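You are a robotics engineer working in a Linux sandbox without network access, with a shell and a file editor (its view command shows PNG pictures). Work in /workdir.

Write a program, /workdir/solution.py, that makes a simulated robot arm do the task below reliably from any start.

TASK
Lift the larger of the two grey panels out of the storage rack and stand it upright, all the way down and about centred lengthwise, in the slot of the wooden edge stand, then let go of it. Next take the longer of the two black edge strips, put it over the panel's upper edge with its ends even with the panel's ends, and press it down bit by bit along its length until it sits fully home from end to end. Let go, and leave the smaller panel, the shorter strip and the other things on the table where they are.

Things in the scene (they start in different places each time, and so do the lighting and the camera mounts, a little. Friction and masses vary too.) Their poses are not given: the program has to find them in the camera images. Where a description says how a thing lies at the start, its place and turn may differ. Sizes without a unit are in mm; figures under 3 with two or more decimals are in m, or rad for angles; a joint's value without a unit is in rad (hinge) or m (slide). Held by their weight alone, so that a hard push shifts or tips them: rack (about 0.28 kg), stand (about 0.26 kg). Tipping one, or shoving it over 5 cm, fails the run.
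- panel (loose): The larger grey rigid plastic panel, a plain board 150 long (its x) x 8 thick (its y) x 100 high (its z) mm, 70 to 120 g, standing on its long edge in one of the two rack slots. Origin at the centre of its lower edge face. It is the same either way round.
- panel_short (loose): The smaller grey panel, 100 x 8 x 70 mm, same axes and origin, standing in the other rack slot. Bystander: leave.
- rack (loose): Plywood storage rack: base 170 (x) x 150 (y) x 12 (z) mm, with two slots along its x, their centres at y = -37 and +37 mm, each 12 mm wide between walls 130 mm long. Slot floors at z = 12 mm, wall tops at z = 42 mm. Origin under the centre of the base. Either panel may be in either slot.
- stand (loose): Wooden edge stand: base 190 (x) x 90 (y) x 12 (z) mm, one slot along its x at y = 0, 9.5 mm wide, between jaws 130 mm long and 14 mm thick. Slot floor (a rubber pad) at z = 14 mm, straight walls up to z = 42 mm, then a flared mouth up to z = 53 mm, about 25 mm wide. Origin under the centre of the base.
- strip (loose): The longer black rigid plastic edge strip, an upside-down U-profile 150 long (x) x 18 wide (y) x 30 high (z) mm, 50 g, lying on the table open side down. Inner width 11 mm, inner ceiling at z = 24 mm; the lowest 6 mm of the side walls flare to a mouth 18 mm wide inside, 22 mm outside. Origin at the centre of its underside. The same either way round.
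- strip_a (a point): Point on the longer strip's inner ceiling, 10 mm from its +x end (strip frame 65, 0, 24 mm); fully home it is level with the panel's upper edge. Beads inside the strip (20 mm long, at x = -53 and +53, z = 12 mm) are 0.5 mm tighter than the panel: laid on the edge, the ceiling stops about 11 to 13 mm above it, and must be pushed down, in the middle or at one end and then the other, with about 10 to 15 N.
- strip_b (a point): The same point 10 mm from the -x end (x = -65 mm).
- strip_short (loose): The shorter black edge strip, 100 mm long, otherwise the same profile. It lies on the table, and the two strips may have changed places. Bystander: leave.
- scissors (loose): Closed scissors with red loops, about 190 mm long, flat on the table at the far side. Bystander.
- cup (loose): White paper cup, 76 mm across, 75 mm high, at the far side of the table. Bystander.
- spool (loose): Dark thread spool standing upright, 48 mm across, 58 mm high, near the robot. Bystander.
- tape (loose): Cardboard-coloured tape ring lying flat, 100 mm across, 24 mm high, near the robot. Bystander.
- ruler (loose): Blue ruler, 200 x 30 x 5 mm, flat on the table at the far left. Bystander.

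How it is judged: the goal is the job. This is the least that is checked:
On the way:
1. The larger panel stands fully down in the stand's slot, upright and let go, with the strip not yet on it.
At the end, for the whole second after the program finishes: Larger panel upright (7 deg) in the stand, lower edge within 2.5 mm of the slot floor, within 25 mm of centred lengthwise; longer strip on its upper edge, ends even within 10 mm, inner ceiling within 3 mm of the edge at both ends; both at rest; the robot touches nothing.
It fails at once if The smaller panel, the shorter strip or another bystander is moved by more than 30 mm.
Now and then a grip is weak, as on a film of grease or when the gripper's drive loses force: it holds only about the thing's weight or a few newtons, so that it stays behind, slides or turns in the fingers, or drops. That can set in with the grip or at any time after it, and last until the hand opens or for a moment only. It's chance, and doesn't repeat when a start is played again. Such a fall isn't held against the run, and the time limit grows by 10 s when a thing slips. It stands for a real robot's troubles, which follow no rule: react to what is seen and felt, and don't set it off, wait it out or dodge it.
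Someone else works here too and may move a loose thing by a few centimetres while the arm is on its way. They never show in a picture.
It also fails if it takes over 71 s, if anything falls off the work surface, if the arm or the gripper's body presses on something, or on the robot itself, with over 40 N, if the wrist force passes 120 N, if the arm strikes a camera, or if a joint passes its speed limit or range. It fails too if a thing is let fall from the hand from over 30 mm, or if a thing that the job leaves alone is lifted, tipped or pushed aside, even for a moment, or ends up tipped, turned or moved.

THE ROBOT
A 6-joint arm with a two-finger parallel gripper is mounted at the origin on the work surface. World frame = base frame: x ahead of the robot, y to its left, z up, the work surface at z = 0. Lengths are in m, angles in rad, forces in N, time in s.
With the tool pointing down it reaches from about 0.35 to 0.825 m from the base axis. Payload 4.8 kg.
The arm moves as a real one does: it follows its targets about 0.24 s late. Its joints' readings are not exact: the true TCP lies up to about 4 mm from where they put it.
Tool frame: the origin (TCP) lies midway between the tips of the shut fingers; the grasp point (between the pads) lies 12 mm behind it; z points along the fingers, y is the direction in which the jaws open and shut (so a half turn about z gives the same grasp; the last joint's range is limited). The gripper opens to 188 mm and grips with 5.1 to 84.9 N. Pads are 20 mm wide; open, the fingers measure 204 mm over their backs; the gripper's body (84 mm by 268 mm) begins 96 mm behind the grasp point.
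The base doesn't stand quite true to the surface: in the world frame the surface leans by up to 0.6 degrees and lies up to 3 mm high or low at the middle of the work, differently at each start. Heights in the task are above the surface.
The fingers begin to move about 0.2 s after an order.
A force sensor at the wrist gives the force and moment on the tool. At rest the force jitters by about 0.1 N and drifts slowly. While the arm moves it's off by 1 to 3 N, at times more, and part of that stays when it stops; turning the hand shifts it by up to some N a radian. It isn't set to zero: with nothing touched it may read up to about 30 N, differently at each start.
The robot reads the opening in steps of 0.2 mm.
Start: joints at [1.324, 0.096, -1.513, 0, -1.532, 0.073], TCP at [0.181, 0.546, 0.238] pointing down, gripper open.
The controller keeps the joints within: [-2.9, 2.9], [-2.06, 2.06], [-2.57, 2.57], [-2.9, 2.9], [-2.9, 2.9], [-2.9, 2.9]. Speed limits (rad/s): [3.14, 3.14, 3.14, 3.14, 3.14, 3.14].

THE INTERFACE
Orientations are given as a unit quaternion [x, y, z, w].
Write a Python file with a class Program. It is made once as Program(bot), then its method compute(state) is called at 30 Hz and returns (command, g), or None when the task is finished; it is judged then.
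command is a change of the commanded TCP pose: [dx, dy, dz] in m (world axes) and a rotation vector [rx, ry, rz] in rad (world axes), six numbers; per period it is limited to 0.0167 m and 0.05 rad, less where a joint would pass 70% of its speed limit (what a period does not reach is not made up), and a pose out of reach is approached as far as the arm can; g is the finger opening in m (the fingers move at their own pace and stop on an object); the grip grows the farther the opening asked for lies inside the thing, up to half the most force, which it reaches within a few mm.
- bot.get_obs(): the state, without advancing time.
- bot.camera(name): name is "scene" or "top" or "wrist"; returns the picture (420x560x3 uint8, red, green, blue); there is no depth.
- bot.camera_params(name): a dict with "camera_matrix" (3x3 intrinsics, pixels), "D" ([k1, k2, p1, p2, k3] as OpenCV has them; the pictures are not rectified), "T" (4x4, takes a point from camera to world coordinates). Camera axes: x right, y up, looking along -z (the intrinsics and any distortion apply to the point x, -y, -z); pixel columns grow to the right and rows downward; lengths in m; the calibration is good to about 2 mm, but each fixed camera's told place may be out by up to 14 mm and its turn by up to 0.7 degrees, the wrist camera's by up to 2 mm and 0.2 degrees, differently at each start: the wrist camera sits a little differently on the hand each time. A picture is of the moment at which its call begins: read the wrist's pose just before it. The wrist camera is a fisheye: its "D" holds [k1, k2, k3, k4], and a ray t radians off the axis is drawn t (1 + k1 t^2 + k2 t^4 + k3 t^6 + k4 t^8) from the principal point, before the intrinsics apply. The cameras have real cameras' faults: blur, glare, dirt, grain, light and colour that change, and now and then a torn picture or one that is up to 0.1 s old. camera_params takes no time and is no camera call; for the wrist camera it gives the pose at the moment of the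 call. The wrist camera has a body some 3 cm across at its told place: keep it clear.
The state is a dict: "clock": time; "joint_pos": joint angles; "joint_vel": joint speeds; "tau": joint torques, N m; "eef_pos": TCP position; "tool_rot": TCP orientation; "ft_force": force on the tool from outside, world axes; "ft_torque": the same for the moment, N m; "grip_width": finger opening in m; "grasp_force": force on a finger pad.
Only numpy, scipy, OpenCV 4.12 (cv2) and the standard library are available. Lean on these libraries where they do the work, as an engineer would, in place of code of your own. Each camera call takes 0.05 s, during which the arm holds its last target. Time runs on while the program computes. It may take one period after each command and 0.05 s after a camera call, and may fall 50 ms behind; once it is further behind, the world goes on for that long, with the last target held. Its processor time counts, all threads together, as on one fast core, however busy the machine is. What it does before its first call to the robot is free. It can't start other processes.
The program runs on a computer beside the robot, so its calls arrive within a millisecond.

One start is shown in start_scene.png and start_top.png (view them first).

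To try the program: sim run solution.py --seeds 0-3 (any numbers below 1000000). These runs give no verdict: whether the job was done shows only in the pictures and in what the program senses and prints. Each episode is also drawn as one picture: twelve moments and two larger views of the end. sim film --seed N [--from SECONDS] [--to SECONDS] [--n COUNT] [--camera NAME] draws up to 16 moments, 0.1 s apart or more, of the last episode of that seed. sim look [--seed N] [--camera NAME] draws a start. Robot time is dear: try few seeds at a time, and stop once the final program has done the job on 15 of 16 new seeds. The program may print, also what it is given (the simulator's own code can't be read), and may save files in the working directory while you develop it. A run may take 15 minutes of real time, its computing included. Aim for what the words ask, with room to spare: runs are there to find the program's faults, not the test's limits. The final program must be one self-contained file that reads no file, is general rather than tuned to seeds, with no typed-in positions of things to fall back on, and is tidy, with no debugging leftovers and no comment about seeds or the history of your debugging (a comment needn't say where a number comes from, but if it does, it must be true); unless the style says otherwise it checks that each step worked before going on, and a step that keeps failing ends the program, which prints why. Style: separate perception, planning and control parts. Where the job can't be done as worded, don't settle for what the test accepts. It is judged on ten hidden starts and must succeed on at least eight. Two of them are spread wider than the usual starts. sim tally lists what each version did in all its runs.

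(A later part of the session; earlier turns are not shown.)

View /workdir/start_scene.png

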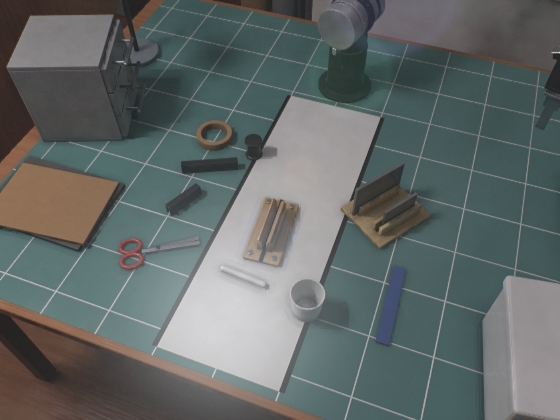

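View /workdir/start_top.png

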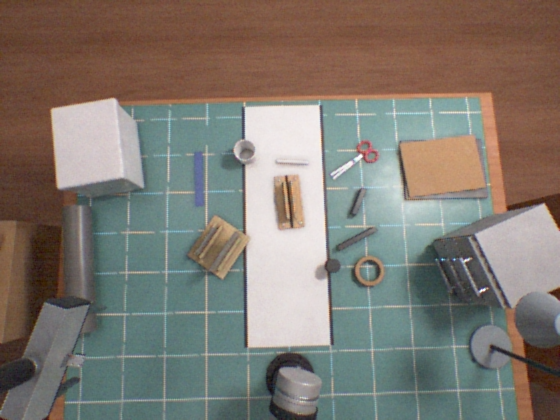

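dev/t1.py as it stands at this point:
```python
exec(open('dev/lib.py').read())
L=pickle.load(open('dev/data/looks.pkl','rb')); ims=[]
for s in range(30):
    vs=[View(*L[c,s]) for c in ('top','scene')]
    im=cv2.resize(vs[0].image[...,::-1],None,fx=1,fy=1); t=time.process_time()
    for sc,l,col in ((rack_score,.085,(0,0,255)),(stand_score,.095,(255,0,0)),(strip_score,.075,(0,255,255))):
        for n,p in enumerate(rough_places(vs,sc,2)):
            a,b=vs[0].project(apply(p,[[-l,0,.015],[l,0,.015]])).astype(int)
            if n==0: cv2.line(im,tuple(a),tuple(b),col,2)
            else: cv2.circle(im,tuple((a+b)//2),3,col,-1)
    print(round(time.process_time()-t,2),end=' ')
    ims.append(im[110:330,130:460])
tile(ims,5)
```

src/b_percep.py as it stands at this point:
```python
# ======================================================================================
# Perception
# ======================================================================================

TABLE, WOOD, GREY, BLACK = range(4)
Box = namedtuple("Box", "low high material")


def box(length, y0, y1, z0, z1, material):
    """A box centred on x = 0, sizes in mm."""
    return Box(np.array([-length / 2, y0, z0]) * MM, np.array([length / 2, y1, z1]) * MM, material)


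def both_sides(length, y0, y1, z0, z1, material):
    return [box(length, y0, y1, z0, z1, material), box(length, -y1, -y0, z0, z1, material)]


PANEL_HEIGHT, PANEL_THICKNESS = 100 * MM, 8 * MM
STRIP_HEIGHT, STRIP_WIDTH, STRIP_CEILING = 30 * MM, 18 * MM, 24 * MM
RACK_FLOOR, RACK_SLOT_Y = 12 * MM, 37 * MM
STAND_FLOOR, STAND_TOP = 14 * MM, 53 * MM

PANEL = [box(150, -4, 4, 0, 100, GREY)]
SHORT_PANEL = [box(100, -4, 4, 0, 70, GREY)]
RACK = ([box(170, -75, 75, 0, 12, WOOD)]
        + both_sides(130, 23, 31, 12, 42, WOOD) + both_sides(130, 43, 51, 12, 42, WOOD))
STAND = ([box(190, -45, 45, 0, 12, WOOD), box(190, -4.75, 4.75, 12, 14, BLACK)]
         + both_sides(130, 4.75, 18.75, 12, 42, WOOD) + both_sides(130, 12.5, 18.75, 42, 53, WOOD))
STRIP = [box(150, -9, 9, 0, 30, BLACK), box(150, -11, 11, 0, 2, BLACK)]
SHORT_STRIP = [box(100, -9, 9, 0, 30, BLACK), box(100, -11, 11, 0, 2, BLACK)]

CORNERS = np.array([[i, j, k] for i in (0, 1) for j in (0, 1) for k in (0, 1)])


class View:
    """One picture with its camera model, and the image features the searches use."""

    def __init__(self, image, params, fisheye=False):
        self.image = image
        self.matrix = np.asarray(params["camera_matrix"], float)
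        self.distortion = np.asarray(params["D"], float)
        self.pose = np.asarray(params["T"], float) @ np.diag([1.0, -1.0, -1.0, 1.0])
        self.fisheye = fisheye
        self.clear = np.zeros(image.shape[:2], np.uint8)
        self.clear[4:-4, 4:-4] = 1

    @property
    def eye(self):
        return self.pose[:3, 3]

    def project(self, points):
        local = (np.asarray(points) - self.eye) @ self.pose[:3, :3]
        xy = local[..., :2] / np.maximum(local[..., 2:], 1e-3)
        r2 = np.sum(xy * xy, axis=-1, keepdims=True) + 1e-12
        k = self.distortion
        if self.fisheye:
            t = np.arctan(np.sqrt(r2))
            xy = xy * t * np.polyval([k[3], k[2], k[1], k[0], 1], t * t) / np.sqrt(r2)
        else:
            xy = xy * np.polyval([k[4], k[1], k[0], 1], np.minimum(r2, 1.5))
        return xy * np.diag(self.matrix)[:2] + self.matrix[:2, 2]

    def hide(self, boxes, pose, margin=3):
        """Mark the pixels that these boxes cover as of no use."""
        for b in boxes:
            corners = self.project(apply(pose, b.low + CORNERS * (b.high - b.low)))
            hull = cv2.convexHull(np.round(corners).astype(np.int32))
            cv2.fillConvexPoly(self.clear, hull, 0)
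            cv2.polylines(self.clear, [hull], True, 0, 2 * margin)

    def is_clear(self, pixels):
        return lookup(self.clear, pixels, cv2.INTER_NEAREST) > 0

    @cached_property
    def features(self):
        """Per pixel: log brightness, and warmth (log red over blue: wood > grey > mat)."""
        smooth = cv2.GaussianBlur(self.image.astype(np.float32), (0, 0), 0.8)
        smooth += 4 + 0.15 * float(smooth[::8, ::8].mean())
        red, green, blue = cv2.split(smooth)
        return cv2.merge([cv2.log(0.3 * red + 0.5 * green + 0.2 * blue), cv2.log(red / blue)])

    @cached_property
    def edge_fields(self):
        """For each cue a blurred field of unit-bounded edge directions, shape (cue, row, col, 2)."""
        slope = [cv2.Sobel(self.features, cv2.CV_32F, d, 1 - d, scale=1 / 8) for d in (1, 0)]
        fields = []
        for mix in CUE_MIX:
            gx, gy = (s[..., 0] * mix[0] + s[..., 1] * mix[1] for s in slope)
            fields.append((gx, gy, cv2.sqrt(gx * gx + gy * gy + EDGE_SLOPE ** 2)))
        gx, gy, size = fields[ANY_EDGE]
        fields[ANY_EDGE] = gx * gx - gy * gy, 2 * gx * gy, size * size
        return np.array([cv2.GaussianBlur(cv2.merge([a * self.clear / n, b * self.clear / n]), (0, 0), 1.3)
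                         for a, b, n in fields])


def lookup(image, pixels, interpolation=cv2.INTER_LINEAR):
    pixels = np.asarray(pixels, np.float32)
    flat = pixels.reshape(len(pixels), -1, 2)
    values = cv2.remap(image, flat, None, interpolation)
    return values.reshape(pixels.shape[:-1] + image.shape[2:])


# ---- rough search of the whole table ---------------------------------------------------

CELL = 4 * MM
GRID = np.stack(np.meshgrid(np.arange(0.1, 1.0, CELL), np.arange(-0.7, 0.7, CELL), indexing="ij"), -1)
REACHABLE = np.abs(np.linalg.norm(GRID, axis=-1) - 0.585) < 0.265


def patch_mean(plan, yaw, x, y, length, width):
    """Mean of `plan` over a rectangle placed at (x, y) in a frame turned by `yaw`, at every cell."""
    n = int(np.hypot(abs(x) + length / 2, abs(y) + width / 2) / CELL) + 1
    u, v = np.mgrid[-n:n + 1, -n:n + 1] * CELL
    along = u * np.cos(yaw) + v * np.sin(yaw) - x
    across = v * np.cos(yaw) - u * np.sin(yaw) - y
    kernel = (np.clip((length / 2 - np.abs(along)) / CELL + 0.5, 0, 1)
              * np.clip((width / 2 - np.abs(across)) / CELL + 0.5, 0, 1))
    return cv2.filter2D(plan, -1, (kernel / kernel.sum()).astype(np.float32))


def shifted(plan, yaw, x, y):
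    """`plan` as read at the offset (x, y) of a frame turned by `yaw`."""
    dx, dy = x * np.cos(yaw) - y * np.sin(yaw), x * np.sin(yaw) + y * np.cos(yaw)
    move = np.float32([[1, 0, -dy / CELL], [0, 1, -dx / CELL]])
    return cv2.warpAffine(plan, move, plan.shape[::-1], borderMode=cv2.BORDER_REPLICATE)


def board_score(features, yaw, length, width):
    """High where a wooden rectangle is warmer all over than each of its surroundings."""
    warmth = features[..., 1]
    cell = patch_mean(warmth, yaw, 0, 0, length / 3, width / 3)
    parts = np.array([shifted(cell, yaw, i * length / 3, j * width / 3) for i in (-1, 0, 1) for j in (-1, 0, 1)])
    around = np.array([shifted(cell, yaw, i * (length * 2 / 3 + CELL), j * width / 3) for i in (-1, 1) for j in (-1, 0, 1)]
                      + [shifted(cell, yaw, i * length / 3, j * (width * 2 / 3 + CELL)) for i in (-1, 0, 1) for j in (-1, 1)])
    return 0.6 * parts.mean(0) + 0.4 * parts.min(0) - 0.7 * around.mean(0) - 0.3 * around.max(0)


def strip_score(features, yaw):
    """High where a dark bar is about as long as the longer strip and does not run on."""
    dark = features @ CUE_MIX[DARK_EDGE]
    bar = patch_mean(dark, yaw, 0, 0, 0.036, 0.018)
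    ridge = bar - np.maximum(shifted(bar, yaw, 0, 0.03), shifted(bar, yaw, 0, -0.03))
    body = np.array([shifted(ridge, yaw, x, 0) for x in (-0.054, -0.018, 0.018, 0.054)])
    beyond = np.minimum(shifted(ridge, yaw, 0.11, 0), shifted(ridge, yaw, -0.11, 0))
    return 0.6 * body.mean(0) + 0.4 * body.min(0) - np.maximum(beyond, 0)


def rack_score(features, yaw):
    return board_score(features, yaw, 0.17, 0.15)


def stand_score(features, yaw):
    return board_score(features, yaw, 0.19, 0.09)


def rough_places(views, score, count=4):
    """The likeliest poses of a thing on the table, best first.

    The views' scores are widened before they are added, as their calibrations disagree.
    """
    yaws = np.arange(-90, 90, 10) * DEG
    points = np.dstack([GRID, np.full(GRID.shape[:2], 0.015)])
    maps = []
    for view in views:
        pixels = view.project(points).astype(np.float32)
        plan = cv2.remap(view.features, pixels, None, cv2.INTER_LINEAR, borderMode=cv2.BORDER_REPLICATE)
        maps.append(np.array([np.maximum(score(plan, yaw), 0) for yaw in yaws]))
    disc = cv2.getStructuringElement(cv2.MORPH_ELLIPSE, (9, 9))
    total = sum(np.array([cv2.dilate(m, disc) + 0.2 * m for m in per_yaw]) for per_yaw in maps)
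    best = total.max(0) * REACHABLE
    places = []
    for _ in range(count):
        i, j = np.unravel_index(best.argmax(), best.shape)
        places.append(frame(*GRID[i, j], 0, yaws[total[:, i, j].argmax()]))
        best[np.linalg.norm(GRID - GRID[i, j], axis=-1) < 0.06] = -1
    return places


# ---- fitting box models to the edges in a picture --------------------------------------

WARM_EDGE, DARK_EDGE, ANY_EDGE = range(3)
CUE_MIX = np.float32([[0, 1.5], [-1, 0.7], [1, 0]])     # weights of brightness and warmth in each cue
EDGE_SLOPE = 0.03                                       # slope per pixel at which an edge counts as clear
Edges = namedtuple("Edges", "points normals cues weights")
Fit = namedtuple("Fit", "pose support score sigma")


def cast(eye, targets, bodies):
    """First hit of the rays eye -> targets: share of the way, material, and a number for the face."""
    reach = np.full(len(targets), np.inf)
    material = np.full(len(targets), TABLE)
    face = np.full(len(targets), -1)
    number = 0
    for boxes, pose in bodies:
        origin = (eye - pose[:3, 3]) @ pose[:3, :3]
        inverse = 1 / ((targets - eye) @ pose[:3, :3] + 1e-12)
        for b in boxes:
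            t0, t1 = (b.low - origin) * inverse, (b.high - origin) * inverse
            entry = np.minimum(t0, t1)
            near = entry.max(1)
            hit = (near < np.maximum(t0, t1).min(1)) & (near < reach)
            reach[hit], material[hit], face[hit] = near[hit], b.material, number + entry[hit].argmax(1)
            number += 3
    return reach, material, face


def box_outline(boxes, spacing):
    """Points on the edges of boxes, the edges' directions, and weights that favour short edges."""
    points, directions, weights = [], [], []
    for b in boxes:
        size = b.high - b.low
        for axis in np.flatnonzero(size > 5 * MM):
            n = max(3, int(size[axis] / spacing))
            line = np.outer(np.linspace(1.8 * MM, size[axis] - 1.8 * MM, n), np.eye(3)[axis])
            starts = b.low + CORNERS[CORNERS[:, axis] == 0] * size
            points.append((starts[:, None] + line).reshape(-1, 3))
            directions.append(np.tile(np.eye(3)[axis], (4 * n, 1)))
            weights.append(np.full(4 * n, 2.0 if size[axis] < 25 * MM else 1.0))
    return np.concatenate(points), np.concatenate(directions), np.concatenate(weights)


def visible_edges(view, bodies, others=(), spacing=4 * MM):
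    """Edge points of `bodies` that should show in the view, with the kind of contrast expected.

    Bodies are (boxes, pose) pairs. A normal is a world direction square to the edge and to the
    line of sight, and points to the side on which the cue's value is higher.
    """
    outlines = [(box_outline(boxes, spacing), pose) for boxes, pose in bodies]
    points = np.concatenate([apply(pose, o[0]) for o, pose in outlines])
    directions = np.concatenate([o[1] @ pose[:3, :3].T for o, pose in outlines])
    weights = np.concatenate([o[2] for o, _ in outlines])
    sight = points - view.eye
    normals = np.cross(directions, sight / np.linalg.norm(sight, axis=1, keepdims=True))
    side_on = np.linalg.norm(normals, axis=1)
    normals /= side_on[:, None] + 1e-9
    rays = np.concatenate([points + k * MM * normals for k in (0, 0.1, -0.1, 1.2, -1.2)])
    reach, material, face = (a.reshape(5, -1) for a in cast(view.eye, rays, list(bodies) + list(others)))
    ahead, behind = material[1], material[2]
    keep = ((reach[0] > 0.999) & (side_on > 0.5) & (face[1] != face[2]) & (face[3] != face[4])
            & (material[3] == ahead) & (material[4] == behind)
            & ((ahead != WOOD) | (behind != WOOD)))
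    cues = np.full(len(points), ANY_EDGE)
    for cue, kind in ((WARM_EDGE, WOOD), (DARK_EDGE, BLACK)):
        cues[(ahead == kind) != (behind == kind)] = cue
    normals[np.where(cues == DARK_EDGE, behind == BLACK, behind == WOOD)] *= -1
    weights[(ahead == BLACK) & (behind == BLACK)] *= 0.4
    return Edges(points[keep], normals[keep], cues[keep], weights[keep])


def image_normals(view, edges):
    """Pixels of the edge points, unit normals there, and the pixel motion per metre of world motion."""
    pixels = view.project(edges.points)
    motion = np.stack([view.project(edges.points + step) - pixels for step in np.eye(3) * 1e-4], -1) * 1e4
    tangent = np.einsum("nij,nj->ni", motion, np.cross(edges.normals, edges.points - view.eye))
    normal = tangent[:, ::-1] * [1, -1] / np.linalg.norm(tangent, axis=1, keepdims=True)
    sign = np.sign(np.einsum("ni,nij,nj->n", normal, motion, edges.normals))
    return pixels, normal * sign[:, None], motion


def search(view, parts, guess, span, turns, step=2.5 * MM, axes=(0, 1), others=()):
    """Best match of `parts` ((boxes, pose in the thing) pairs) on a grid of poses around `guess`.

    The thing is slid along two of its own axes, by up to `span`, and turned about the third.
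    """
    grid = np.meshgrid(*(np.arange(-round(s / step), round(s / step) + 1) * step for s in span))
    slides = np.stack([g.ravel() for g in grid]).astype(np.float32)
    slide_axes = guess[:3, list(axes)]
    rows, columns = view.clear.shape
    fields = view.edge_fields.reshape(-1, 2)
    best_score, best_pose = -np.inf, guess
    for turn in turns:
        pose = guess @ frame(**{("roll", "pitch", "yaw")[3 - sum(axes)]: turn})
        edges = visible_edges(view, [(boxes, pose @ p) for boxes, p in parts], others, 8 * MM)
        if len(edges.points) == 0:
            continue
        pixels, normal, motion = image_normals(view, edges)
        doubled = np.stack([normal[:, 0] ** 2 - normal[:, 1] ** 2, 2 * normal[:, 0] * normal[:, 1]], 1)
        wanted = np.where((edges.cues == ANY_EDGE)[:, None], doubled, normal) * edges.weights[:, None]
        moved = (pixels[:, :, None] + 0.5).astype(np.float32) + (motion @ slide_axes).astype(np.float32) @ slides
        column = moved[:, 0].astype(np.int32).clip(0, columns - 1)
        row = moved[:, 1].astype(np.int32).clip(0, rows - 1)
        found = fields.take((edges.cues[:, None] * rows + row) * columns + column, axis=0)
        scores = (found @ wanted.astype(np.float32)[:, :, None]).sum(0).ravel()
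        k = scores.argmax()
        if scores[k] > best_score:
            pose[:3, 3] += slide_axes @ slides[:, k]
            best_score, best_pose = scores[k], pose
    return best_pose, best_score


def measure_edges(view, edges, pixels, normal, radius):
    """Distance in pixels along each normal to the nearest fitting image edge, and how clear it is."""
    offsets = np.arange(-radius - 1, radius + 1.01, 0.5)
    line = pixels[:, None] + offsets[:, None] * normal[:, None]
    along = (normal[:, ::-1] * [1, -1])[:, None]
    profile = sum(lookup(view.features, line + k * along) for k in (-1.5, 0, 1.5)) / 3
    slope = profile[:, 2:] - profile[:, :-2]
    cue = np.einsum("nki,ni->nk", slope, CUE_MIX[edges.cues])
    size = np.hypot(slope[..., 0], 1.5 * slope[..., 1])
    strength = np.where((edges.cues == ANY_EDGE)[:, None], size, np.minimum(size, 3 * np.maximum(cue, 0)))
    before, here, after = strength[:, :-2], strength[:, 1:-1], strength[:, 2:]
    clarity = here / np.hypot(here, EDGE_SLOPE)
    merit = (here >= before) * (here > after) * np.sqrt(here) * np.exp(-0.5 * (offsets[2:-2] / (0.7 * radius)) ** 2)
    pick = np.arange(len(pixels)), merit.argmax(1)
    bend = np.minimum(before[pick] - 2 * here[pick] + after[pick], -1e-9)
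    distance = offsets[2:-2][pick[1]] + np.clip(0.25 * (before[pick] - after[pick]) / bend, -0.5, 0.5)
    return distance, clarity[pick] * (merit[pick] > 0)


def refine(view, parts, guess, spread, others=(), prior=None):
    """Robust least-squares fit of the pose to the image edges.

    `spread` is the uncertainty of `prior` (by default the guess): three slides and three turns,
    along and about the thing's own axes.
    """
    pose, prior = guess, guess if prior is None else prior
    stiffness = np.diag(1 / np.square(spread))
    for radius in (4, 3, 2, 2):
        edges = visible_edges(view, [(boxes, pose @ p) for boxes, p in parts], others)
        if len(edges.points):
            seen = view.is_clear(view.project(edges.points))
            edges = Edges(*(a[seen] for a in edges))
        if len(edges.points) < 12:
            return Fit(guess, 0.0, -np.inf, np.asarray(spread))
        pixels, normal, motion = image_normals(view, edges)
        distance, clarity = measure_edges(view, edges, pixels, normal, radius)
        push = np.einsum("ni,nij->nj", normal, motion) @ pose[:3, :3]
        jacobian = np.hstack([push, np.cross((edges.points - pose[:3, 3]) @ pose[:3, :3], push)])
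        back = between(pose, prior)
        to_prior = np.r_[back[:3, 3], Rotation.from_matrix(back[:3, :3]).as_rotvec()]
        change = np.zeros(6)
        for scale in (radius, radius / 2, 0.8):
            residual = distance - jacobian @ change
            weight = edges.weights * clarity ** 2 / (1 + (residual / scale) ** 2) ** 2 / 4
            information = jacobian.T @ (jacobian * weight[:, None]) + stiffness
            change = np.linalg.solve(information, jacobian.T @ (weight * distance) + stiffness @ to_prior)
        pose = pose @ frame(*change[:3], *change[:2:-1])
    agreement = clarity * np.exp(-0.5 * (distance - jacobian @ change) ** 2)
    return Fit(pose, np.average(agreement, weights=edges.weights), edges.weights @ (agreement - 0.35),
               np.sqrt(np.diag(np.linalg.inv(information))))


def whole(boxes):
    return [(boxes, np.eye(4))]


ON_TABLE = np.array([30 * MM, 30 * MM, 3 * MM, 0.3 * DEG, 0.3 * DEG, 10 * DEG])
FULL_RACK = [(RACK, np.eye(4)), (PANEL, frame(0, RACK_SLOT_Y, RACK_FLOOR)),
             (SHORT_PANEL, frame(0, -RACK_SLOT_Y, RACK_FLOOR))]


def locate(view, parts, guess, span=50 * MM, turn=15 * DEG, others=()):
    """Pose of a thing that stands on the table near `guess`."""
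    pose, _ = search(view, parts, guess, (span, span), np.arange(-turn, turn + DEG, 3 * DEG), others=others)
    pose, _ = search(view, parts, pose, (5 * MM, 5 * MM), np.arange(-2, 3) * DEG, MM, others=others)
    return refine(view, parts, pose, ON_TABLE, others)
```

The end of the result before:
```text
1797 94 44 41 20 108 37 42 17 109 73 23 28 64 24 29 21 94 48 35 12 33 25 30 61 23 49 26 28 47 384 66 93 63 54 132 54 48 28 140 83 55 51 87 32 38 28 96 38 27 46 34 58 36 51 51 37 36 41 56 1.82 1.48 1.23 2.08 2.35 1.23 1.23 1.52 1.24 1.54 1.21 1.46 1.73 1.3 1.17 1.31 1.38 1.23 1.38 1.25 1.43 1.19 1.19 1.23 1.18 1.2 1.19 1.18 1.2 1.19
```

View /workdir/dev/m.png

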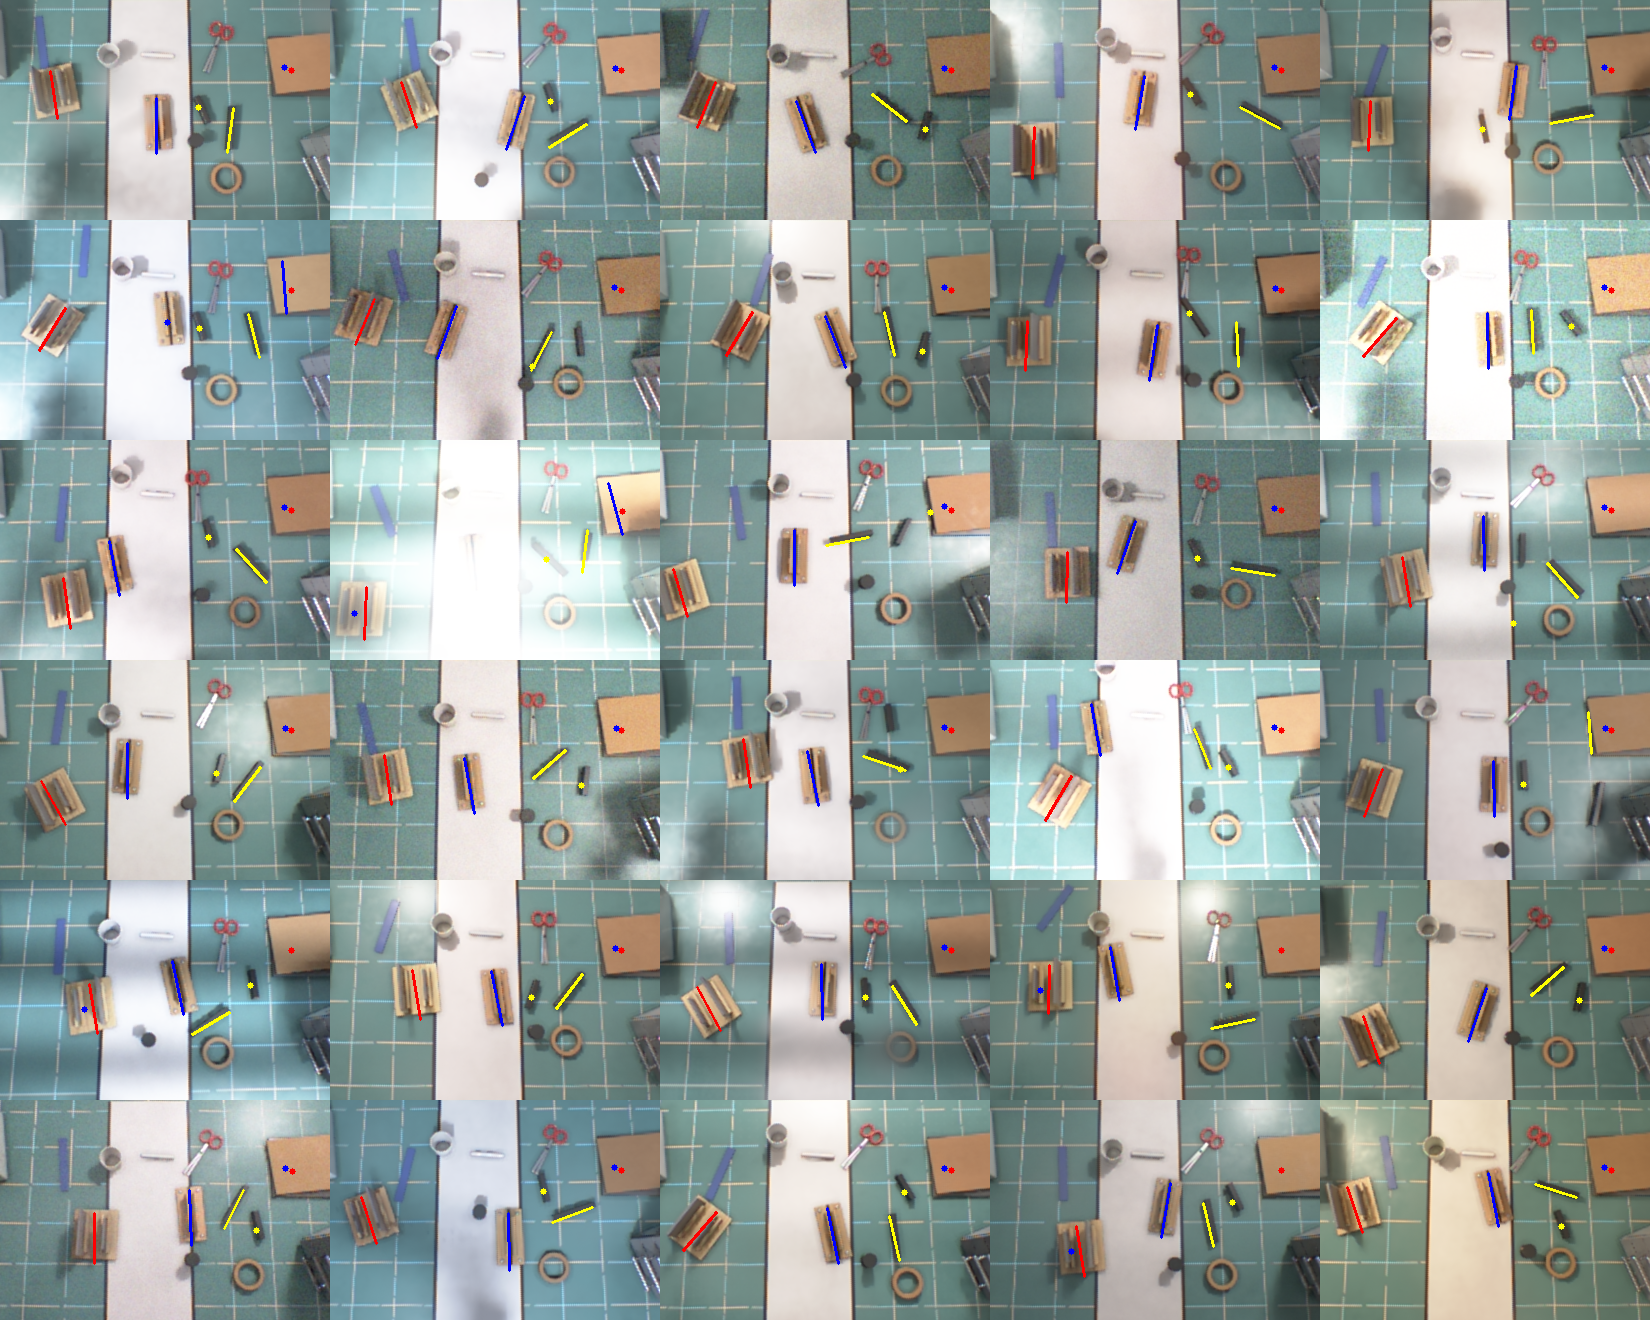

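```bash
cd /workdir; cat >> src/b_percep.py <<'E'
def hand_boxes(opening):
    """What the hand hides from the wrist camera, in the tool frame."""
    h = opening / MM / 2
    return (both_sides(21, h, h + 9, -48, 0, GREY) + both_sides(23, h + 2, h + 16, -72, -42, GREY)
            + both_sides(24, h + 2, h + 22, -100, -70, GREY) + both_sides(30, h, h + 42, -112, -92, GREY))


def wrist_view(image, params, tool, opening):
    view = View(image, params, fisheye=True)
    view.hide(hand_boxes(opening), tool)
    rim = view.project(apply(tool, [[0.0145, y, -0.108] for y in np.linspace(-0.14, 0.11, 15)]))
    rows, columns = view.clear.shape
    cv2.fillPoly(view.clear, [np.vstack([rim, [[columns, rows], [0, rows]]]).astype(np.int32)], 0)
    return view


E
cat > dev/t2.py <<'E'
exec(open('dev/lib.py').read())
ims=[]
for s in [0,2,9,11,18,20]:
    pics,_=pickle.load(open(f'dev/data/sv{s}.pkl','rb'))
    vs=[View(p[2],p[1]) for p in pics[:2]]
    for (sc,parts),p in zip(((rack_score,FULL_RACK),(stand_score,whole(STAND)),(strip_score,whole(STRIP))),pics[3:]):
        v=wrist_view(p[2],p[1],toolpose(p[3]),p[3]['grip_width'])
        best=None
        for g in rough_places(vs,sc,2):
          for q in ([0,np.pi] if sc is rack_score else [0]):
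            t=time.process_time()
            f=locate(v,parts,g@frame(yaw=q))
            print(s,sc.__name__,desc(g)[[0,1,3]],desc(f.pose),round(f.support,2),round(f.score),f.sigma[:3]*1e3,round(time.process_time()-t,2))
            if best is None or f.score>best.score: best=f
        if np.isfinite(best.score): ims.append(draw(v,[(b,best.pose@q) for b,q in parts],k=2,size=(210,210)))
tile(ims[:12],4); tile(ims[12:],4,'dev/m2.png')
E
python3 dev/t2.py
```

View /workdir/dev/m.png

```text
0 rack_score [608. 332.  10.] [611.07 333.21   7.92  13.35  -0.05   0.18] 0.71 108 [0.36 0.24 0.97] 0.14
0 rack_score [608. 332.  10.] [ 609.87  332.29    0.37 -166.68    0.     -0.27] 0.39 14 [0.49 0.29 1.96] 0.12
Traceback (most recent call last):
  File "/workdir/dev/t2.py", line 13, in <module>
    print(s,sc.__name__,desc(g)[[0,1,3]],desc(f.pose),round(f.support,2),round(f.score),f.sigma[:3]*1e3,round(time.process_time()-t,2))
                                                                         ~~~~~^^^^^^^^^
OverflowError: cannot convert float infinity to integer
```

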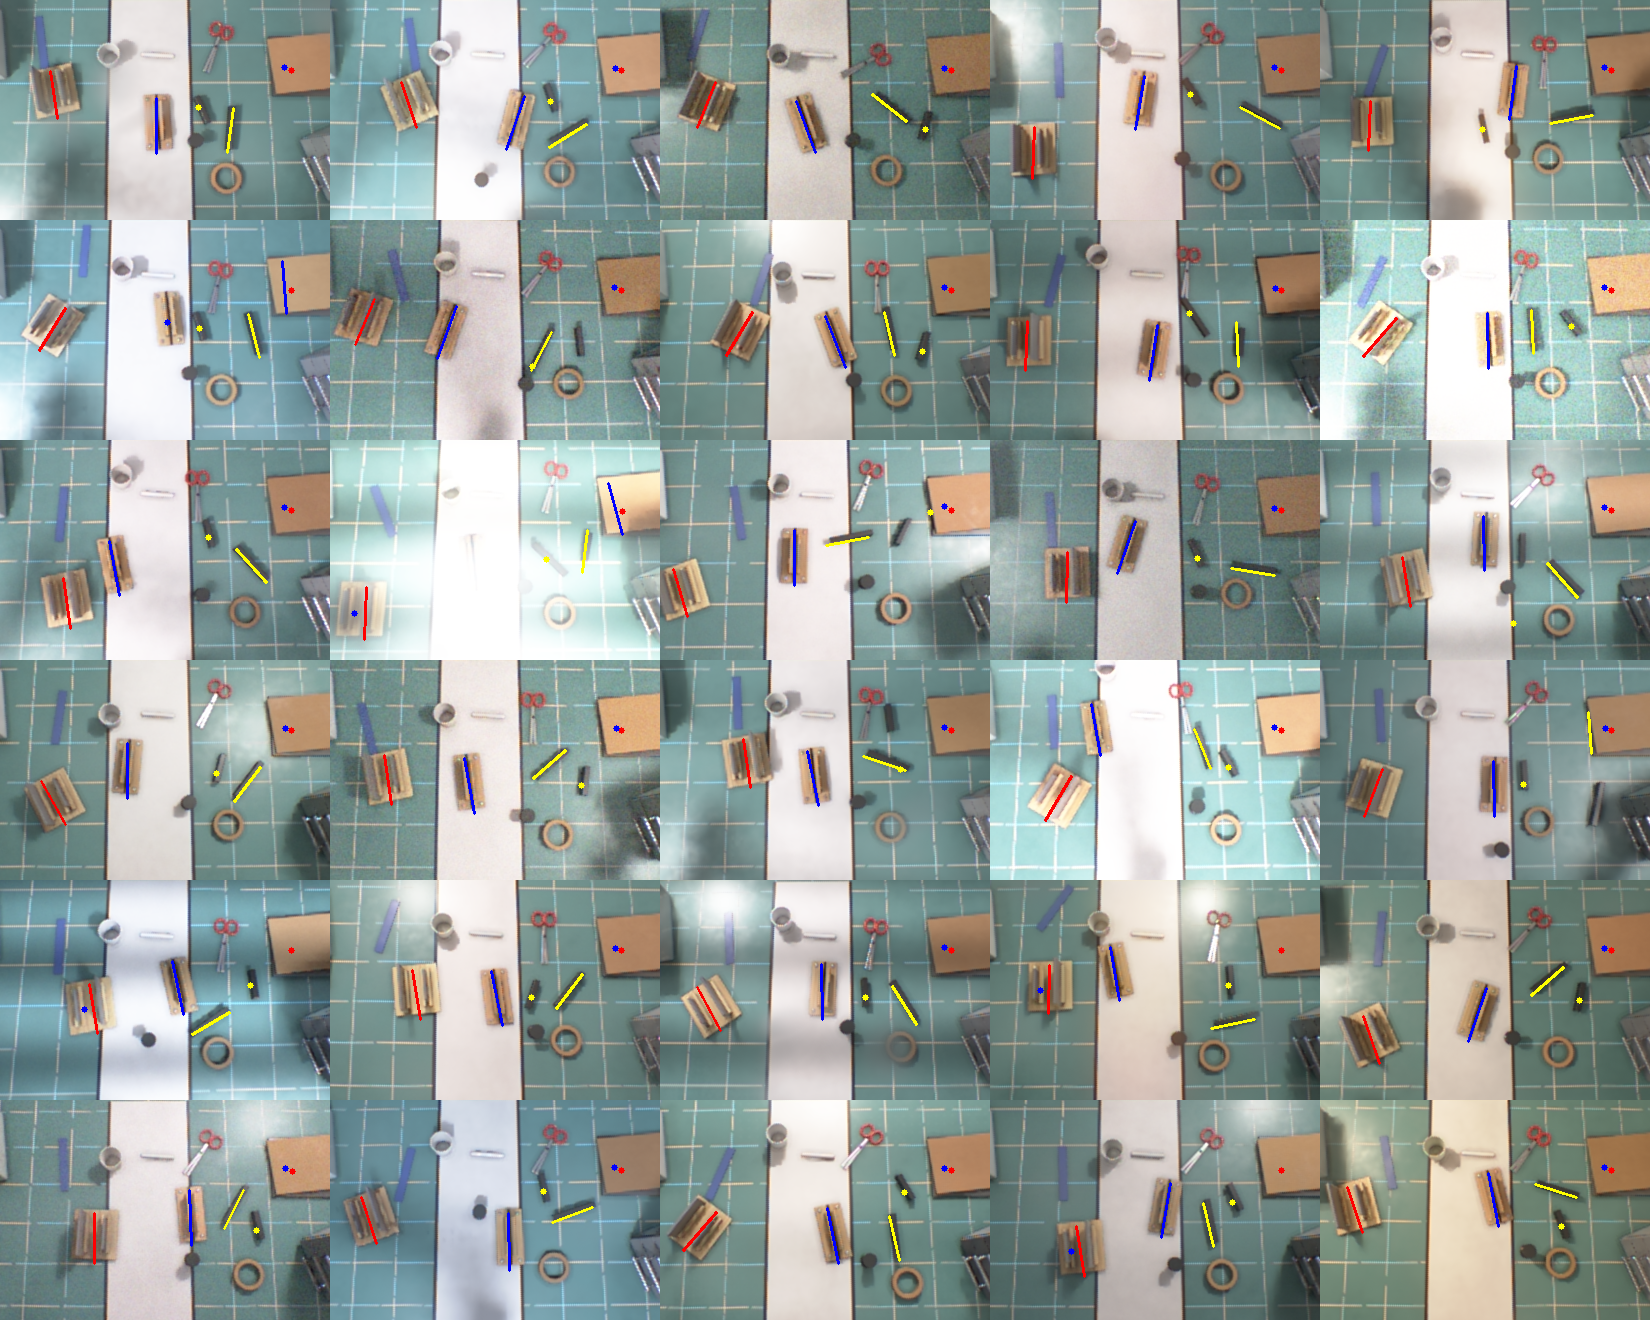

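```bash
cd /workdir; sed -i 's/round(f.score)/np.round(f.score)/' dev/t2.py; python3 dev/t2.py
```

View /workdir/dev/m.png

```text
0 rack_score [608. 332.  10.] [611.07 333.21   7.92  13.35  -0.05   0.18] 0.71 108.0 [0.36 0.24 0.97] 0.15
0 rack_score [608. 332.  10.] [ 609.87  332.29    0.37 -166.68    0.     -0.27] 0.39 14.0 [0.49 0.29 1.96] 0.13
0 rack_score [ 684. -504.    0.] [ 733.79 -454.98    0.    -14.      0.      0.  ] 0.0 -inf [30. 30.  3.] 0.09
0 rack_score [ 684. -504.    0.] [ 734.77 -455.19    0.    170.      0.      0.  ] 0.0 -inf [30. 30.  3.] 0.09
0 stand_score [496. -24.   0.] [503.07 -27.92   0.35   3.18   0.     0.07] 0.75 76.0 [0.59 0.38 2.1 ] 0.11
0 stand_score [ 692. -480.   10.] [ 713.21 -421.85    0.     21.      0.      0.  ] 0.0 -inf [30. 30.  3.] 0.07
0 strip_score [ 476. -276.  -10.] [ 477.43 -275.14    0.25   -7.04   -0.      0.01] 0.81 25.0 [0.79 1.39 2.89] 0.05
0 strip_score [ 556. -172.   30.] [ 516.76 -188.63   -0.77   21.79    0.      0.04] 0.88 47.0 [0.44 0.55 2.88] 0.03
2 rack_score [584. 364. -20.] [573.16 355.1    3.42 -19.7    0.06  -0.08] 0.79 137.0 [0.3  0.3  0.88] 0.14
2 rack_score [584. 364. -20.] [571.74 350.77   1.54 160.11  -0.02   0.2 ] 0.49 50.0 [0.4  0.42 1.32] 0.12
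2 rack_score [ 692. -492.    0.] [ 744.57 -481.29    0.     -4.      0.      0.  ] 0.0 -inf [30. 30.  3.] 0.09
2 rack_score [ 692. -492.    0.] [ 744.26 -486.57    0.   -165.      0.      0.  ] 0.0 -inf [30. 30.  3.] 0.1
2 stand_score [512.  24.  20.] [516.37   3.15  -1.3   18.85   0.01  -0.1 ] 0.91 128.0 [0.51 0.21 1.24] 0.13
2 stand_score [ 704. -472.   10.] [ 704.02 -415.86   -0.02   19.37   -0.     -0.  ] 0.27 -1.0 [ 6.86 14.52  2.99] 0.11
2 strip_score [ 564. -272.   50.] [ 548.76 -286.65   -0.17   48.56   -0.01    0.01] 0.82 59.0 [0.7  0.25 1.89] 0.07
2 strip_score [ 480. -132.   10.] [ 531.63 -139.46    0.12   -0.06    0.      0.  ] 0.38 4.0 [1.85 0.53 2.82] 0.04
9 rack_score [544. 308. -30.] [535.89 302.59   1.86 -34.4   -0.     0.16] 0.57 72.0 [0.33 0.21 0.93] 0.17
9 rack_score [544. 308. -30.] [535.89 302.67   1.65 145.61  -0.01   0.05] 0.87 175.0 [0.32 0.19 0.78] 0.12
9 rack_score [ 692. -492.    0.] [ 726.17 -538.36    0.    -11.      0.      0.  ] 0.0 -inf [30. 30.  3.] 0.09
9 rack_score [ 692. -492.    0.] [ 740.33 -443.02    0.    164.      0.      0.  ] 0.0 -inf [30. 30.  3.] 0.12
9 stand_score [520. -56.   0.] [512.61 -68.8   -1.09   3.71   0.     0.1 ] 0.9 105.0 [0.58 0.35 1.4 ] 0.11
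9 stand_score [ 704. -472.    0.] [ 705.82 -411.48   -0.05   17.89    0.     -0.  ] 0.24 -3.0 [ 6.81 14.33  2.99] 0.08
9 strip_score [ 552. -204.    0.] [ 543.08 -215.39    0.55    4.34   -0.     -0.01] 0.88 52.0 [0.35 0.37 2.92] 0.05
9 strip_score [ 568. -340.   30.] [ 543.68 -365.54    0.66   33.65    0.      0.02] 0.56 26.0 [1.   0.84 2.85] 0.03
11 rack_score [348. 360.   0.] [348.56 373.71  -0.11  -1.03   0.    -0.  ] 0.78 23.0 [1.1  1.26 2.22] 0.15
11 rack_score [348. 360.   0.] [348.45 372.99  -0.25 179.82  -0.     0.  ] 0.93 25.0 [1.15 1.25 2.34] 0.13
11 rack_score [ 676. -512.   10.] [ 714.81 -452.69    0.     27.      0.      0.  ] 0.0 -inf [30. 30.  3.] 0.09
11 rack_score [ 676. -512.   10.] [ 718.78 -486.37    0.    180.      0.      0.  ] 0.0 -inf [30. 30.  3.] 0.09
11 stand_score [ 688. -488.   10.] [ 711.59 -427.74    0.     21.      0.      0.  ] 0.0 -inf [30. 30.  3.] 0.09
11 stand_score [356. 392.   0.] [338.29 348.83  -0.06  -9.39   0.    -0.  ] 0.46 6.0 [2.01 4.38 2.98] 0.09
11 strip_score [ 552. -376.  -10.] [ 572.67 -377.7    -0.87  -12.75   -0.     -0.05] 0.66 34.0 [0.93 1.5  2.77] 0.07
11 strip_score [ 516. -252.   50.] [ 527.62 -232.88   -0.02   39.5     0.      0.  ] 0.45 8.0 [0.58 0.7  2.99] 0.04
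18 rack_score [468. 276. -30.] [456.49 272.83  -1.49 -29.99   0.01  -0.02] 0.59 53.0 [0.38 0.33 1.52] 0.19
18 rack_score [468. 276. -30.] [456.52 272.41   3.93 149.9    0.04  -0.24] 0.71 64.0 [0.4  0.34 1.68] 0.16
18 rack_score [ 692. -492.    0.] [ 732.16 -452.58    0.    -11.      0.      0.  ] 0.0 -inf [30. 30.  3.] 0.11
18 rack_score [ 692. -492.    0.] [ 744.94 -445.84    0.   -175.      0.      0.  ] 0.0 -inf [30. 30.  3.] 0.12
18 stand_score [704. 156.  10.] [697.61 152.69   2.37   9.74  -0.     0.03] 0.95 72.0 [0.58 0.64 1.84] 0.11
18 stand_score [ 708. -464.    0.] [ 704.64 -408.84   -0.03   17.6    -0.     -0.  ] 0.22 -3.0 [ 6.69 14.08  2.99] 0.11
18 strip_score [ 624. -208.   20.] [ 643.59 -225.98   -0.48   15.41    0.      0.  ] 0.37 3.0 [0.95 0.57 2.45] 0.07
18 strip_score [ 580. -292.   20.] [ 544.84 -319.54    0.25   26.64   -0.      0.02] 0.56 26.0 [0.95 0.68 2.83] 0.04
20 rack_score [504. 176.  10.] [498.35 189.56   1.64  10.11  -0.01   0.02] 0.53 55.0 [0.4  0.44 1.37] 0.17
20 rack_score [504. 176.  10.] [ 499.04  186.46    2.52 -169.89   -0.01   -0.09] 0.85 154.0 [0.35 0.23 0.96] 0.13
20 rack_score [ 676. -512.    0.] [ 630.11 -533.4     0.     -6.      0.      0.  ] 0.0 -inf [30. 30.  3.] 0.09
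20 rack_score [ 676. -512.    0.] [ 626.26 -502.01    0.    175.      0.      0.  ] 0.0 -inf [30. 30.  3.] 0.11
20 stand_score [ 564. -112.   10.] [540.75 -91.52  -0.94  12.43   0.03   0.03] 0.84 104.0 [0.33 0.53 1.77] 0.16
20 stand_score [ 692. -492.   10.] [ 719.27 -433.16    0.02   24.37   -0.      0.  ] 0.39 1.0 [ 6.5  13.75  2.99] 0.13
20 strip_score [ 452. -212.  -60.] [ 473.11 -145.33   -0.04  -76.8     0.     -0.  ] 0.37 2.0 [1.65 1.35 2.97] 0.07
20 strip_score [ 576. -360.   10.] [ 585.1  -360.19   -0.46    5.79   -0.     -0.03] 0.65 32.0 [1.57 1.28 2.77] 0.05
```

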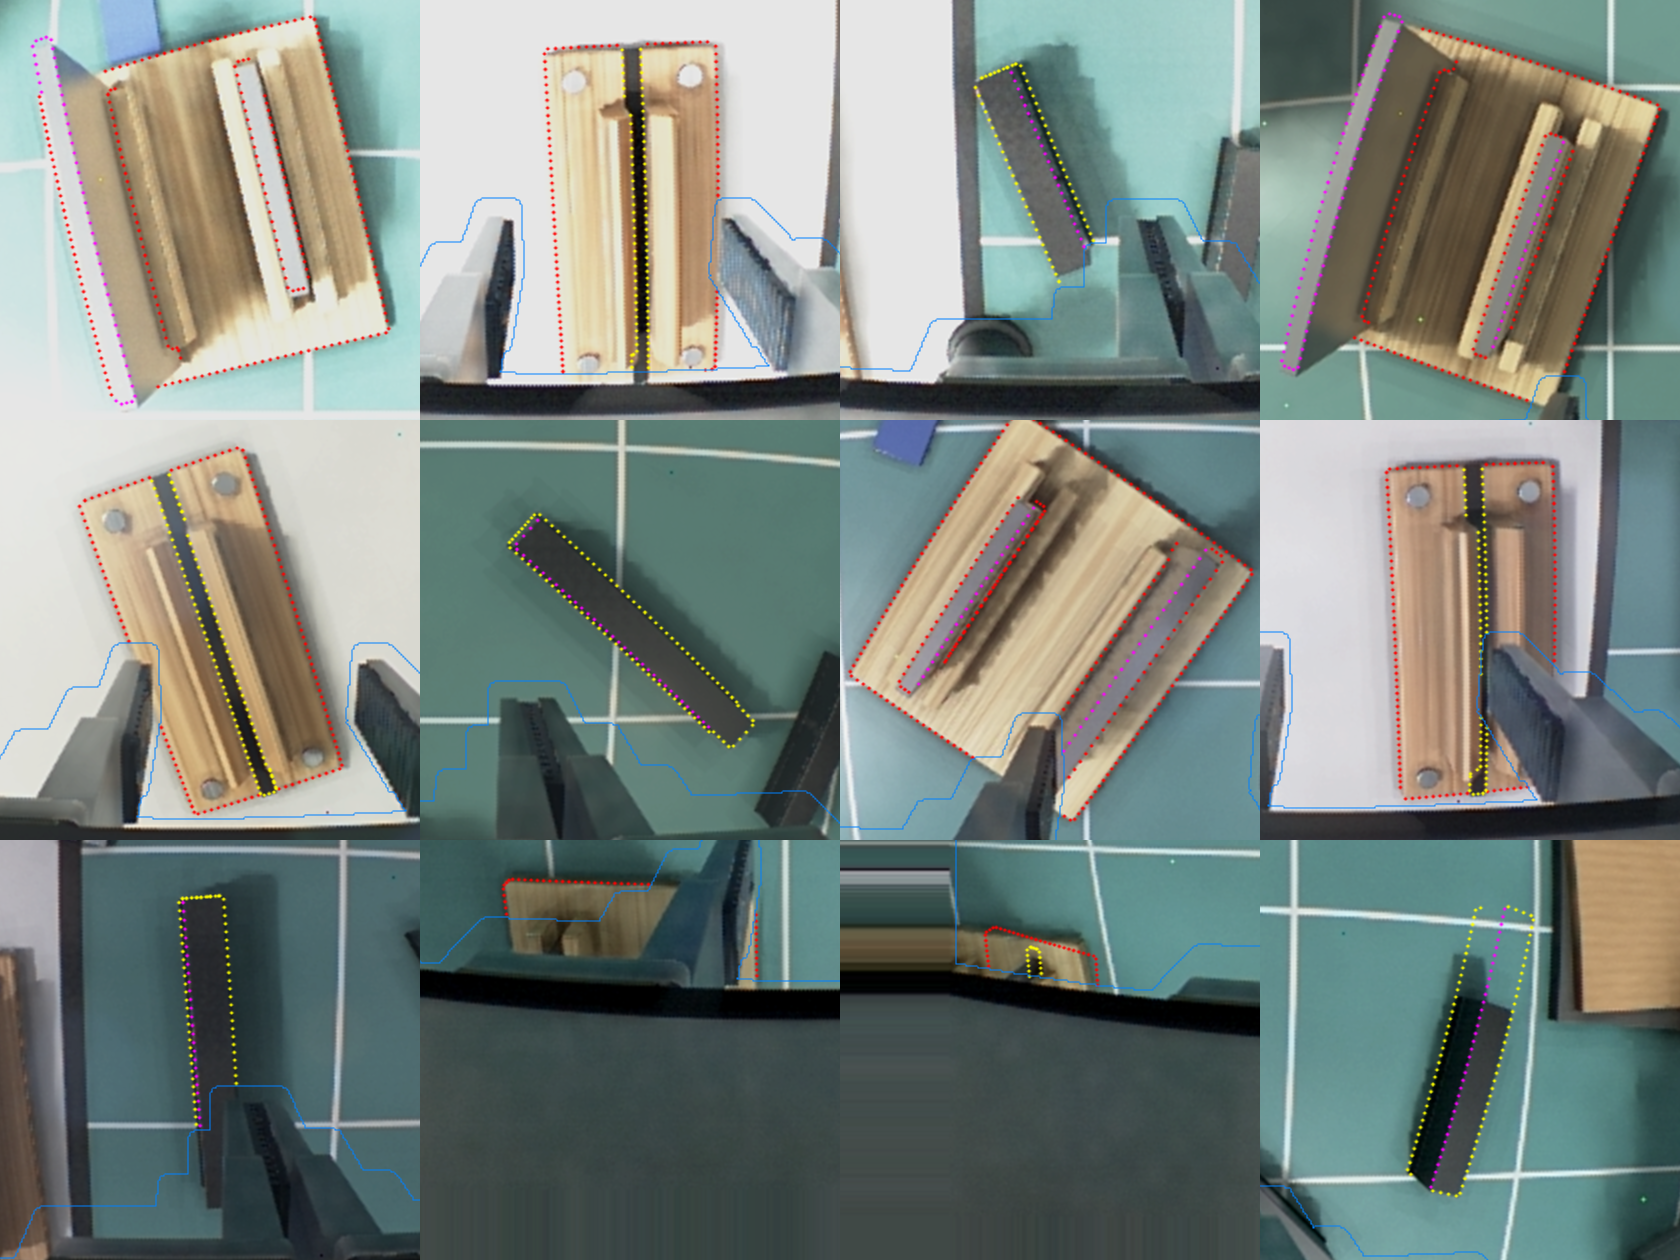

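```bash
cd /workdir; sed -i 's/side_on > 0.5/side_on > 0.25/' src/b_percep.py; cat > dev/t3.py <<'E'
exec(open('dev/lib.py').read())
ims=[]
def pads(w):
    h=w/MM/2
    return both_sides(20,h,h+3,-44,0,BLACK)+both_sides(19.5,h+3,h+8,-44,0,GREY)
for s in [0,2,9,11,18,20]:
    pics,_=pickle.load(open(f'dev/data/sv{s}.pkl','rb'))
    for p in pics[2:5]:
        T=toolpose(p[3]); w=p[3]['grip_width']
        v=View(p[2],p[1],True)
        g,_=search(v,whole(pads(w)),T,(4*MM,4*MM),[0],0.5*MM)
        f=refine(v,whole(pads(w)),g,np.array([3e-3,3e-3,2e-3,1e-4,1e-4,3e-3]))
        print(s,round(w,3),desc(between(T,g))[:3],desc(between(T,f.pose)),round(f.support,2),f.sigma[:3]*1e3)
        if s in(0,11,18) and p is not pics[3]:
          for sg in (-1,1): ims.append(draw(v,[(pads(w),f.pose)],k=4,size=(100,100),center=v.project(apply(T,[0,sg*w/2,-0.02]))))
tile(ims,4)
E
python3 dev/t3.py
```

View /workdir/dev/m.png

```text
0 0.188 [-1.5 -0.  -0. ] [-1.04 -0.68 -0.4  -0.01 -0.    0.  ] 0.55 [0.25 0.21 0.37]
0 0.06 [-1.  0. -0.] [-0.57  0.08 -0.75  0.02 -0.    0.  ] 0.53 [0.46 0.18 1.05]
0 0.06 [-2.5  0.5 -0. ] [-2.97  0.03 -1.32  0.    0.    0.  ] 0.39 [0.52 0.22 1.06]
2 0.188 [-2.  -0.5 -0. ] [-1.46 -0.56  0.57 -0.11 -0.    0.  ] 0.48 [0.24 0.26 0.48]
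2 0.06 [-2.5 -0.  -0. ] [-1.77 -0.05 -1.29  0.   -0.    0.  ] 0.63 [0.51 0.15 0.8 ]
2 0.06 [-2.5 -0.  -0. ] [-1.57  0.01 -0.84  0.   -0.   -0.  ] 0.6 [0.47 0.17 0.89]
9 0.188 [ 0.5  1.  -0. ] [ 1.    0.99  1.12  0.03  0.   -0.  ] 0.48 [0.26 0.23 0.41]
9 0.06 [-1. -0. -0.] [-0.74  0.38 -1.49  0.   -0.    0.  ] 0.56 [0.52 0.16 1.08]
9 0.06 [-4.  -2.5 -0. ] [-5.19 -1.59 -0.44 -0.    0.    0.  ] 0.4 [0.56 0.2  0.98]
11 0.188 [-2.   0.5 -0. ] [-1.76  0.17 -0.58 -0.01 -0.    0.  ] 0.58 [0.25 0.21 0.39]
11 0.06 [-3.  0. -0.] [-2.67  0.18 -0.95  0.    0.   -0.  ] 0.55 [0.47 0.18 0.89]
11 0.06 [-3. -0. -0.] [-2.31  0.22 -1.24  0.01 -0.   -0.  ] 0.59 [0.57 0.16 0.8 ]
18 0.188 [-1.5  0.   0. ] [-1.56 -0.69 -1.66 -0.02 -0.    0.  ] 0.49 [0.27 0.25 0.47]
18 0.06 [-1.5  0.  -0. ] [-1.29 -0.21 -1.29  0.01 -0.   -0.  ] 0.48 [0.53 0.18 1.26]
18 0.06 [-1.5 -0.5 -0. ] [-1.53 -0.12 -1.38  0.   -0.    0.  ] 0.5 [0.46 0.17 1.16]
20 0.188 [-1. -0. -0.] [-1.12  0.1   0.96 -0.07  0.    0.  ] 0.53 [0.29 0.19 0.31]
20 0.06 [-1.  -0.5 -0. ] [-0.13 -0.03 -1.36 -0.   -0.   -0.  ] 0.56 [0.47 0.18 0.88]
20 0.06 [-1.  -0.5 -0. ] [ 0.37 -0.18 -1.9   0.01 -0.    0.  ] 0.56 [0.44 0.18 0.94]
```

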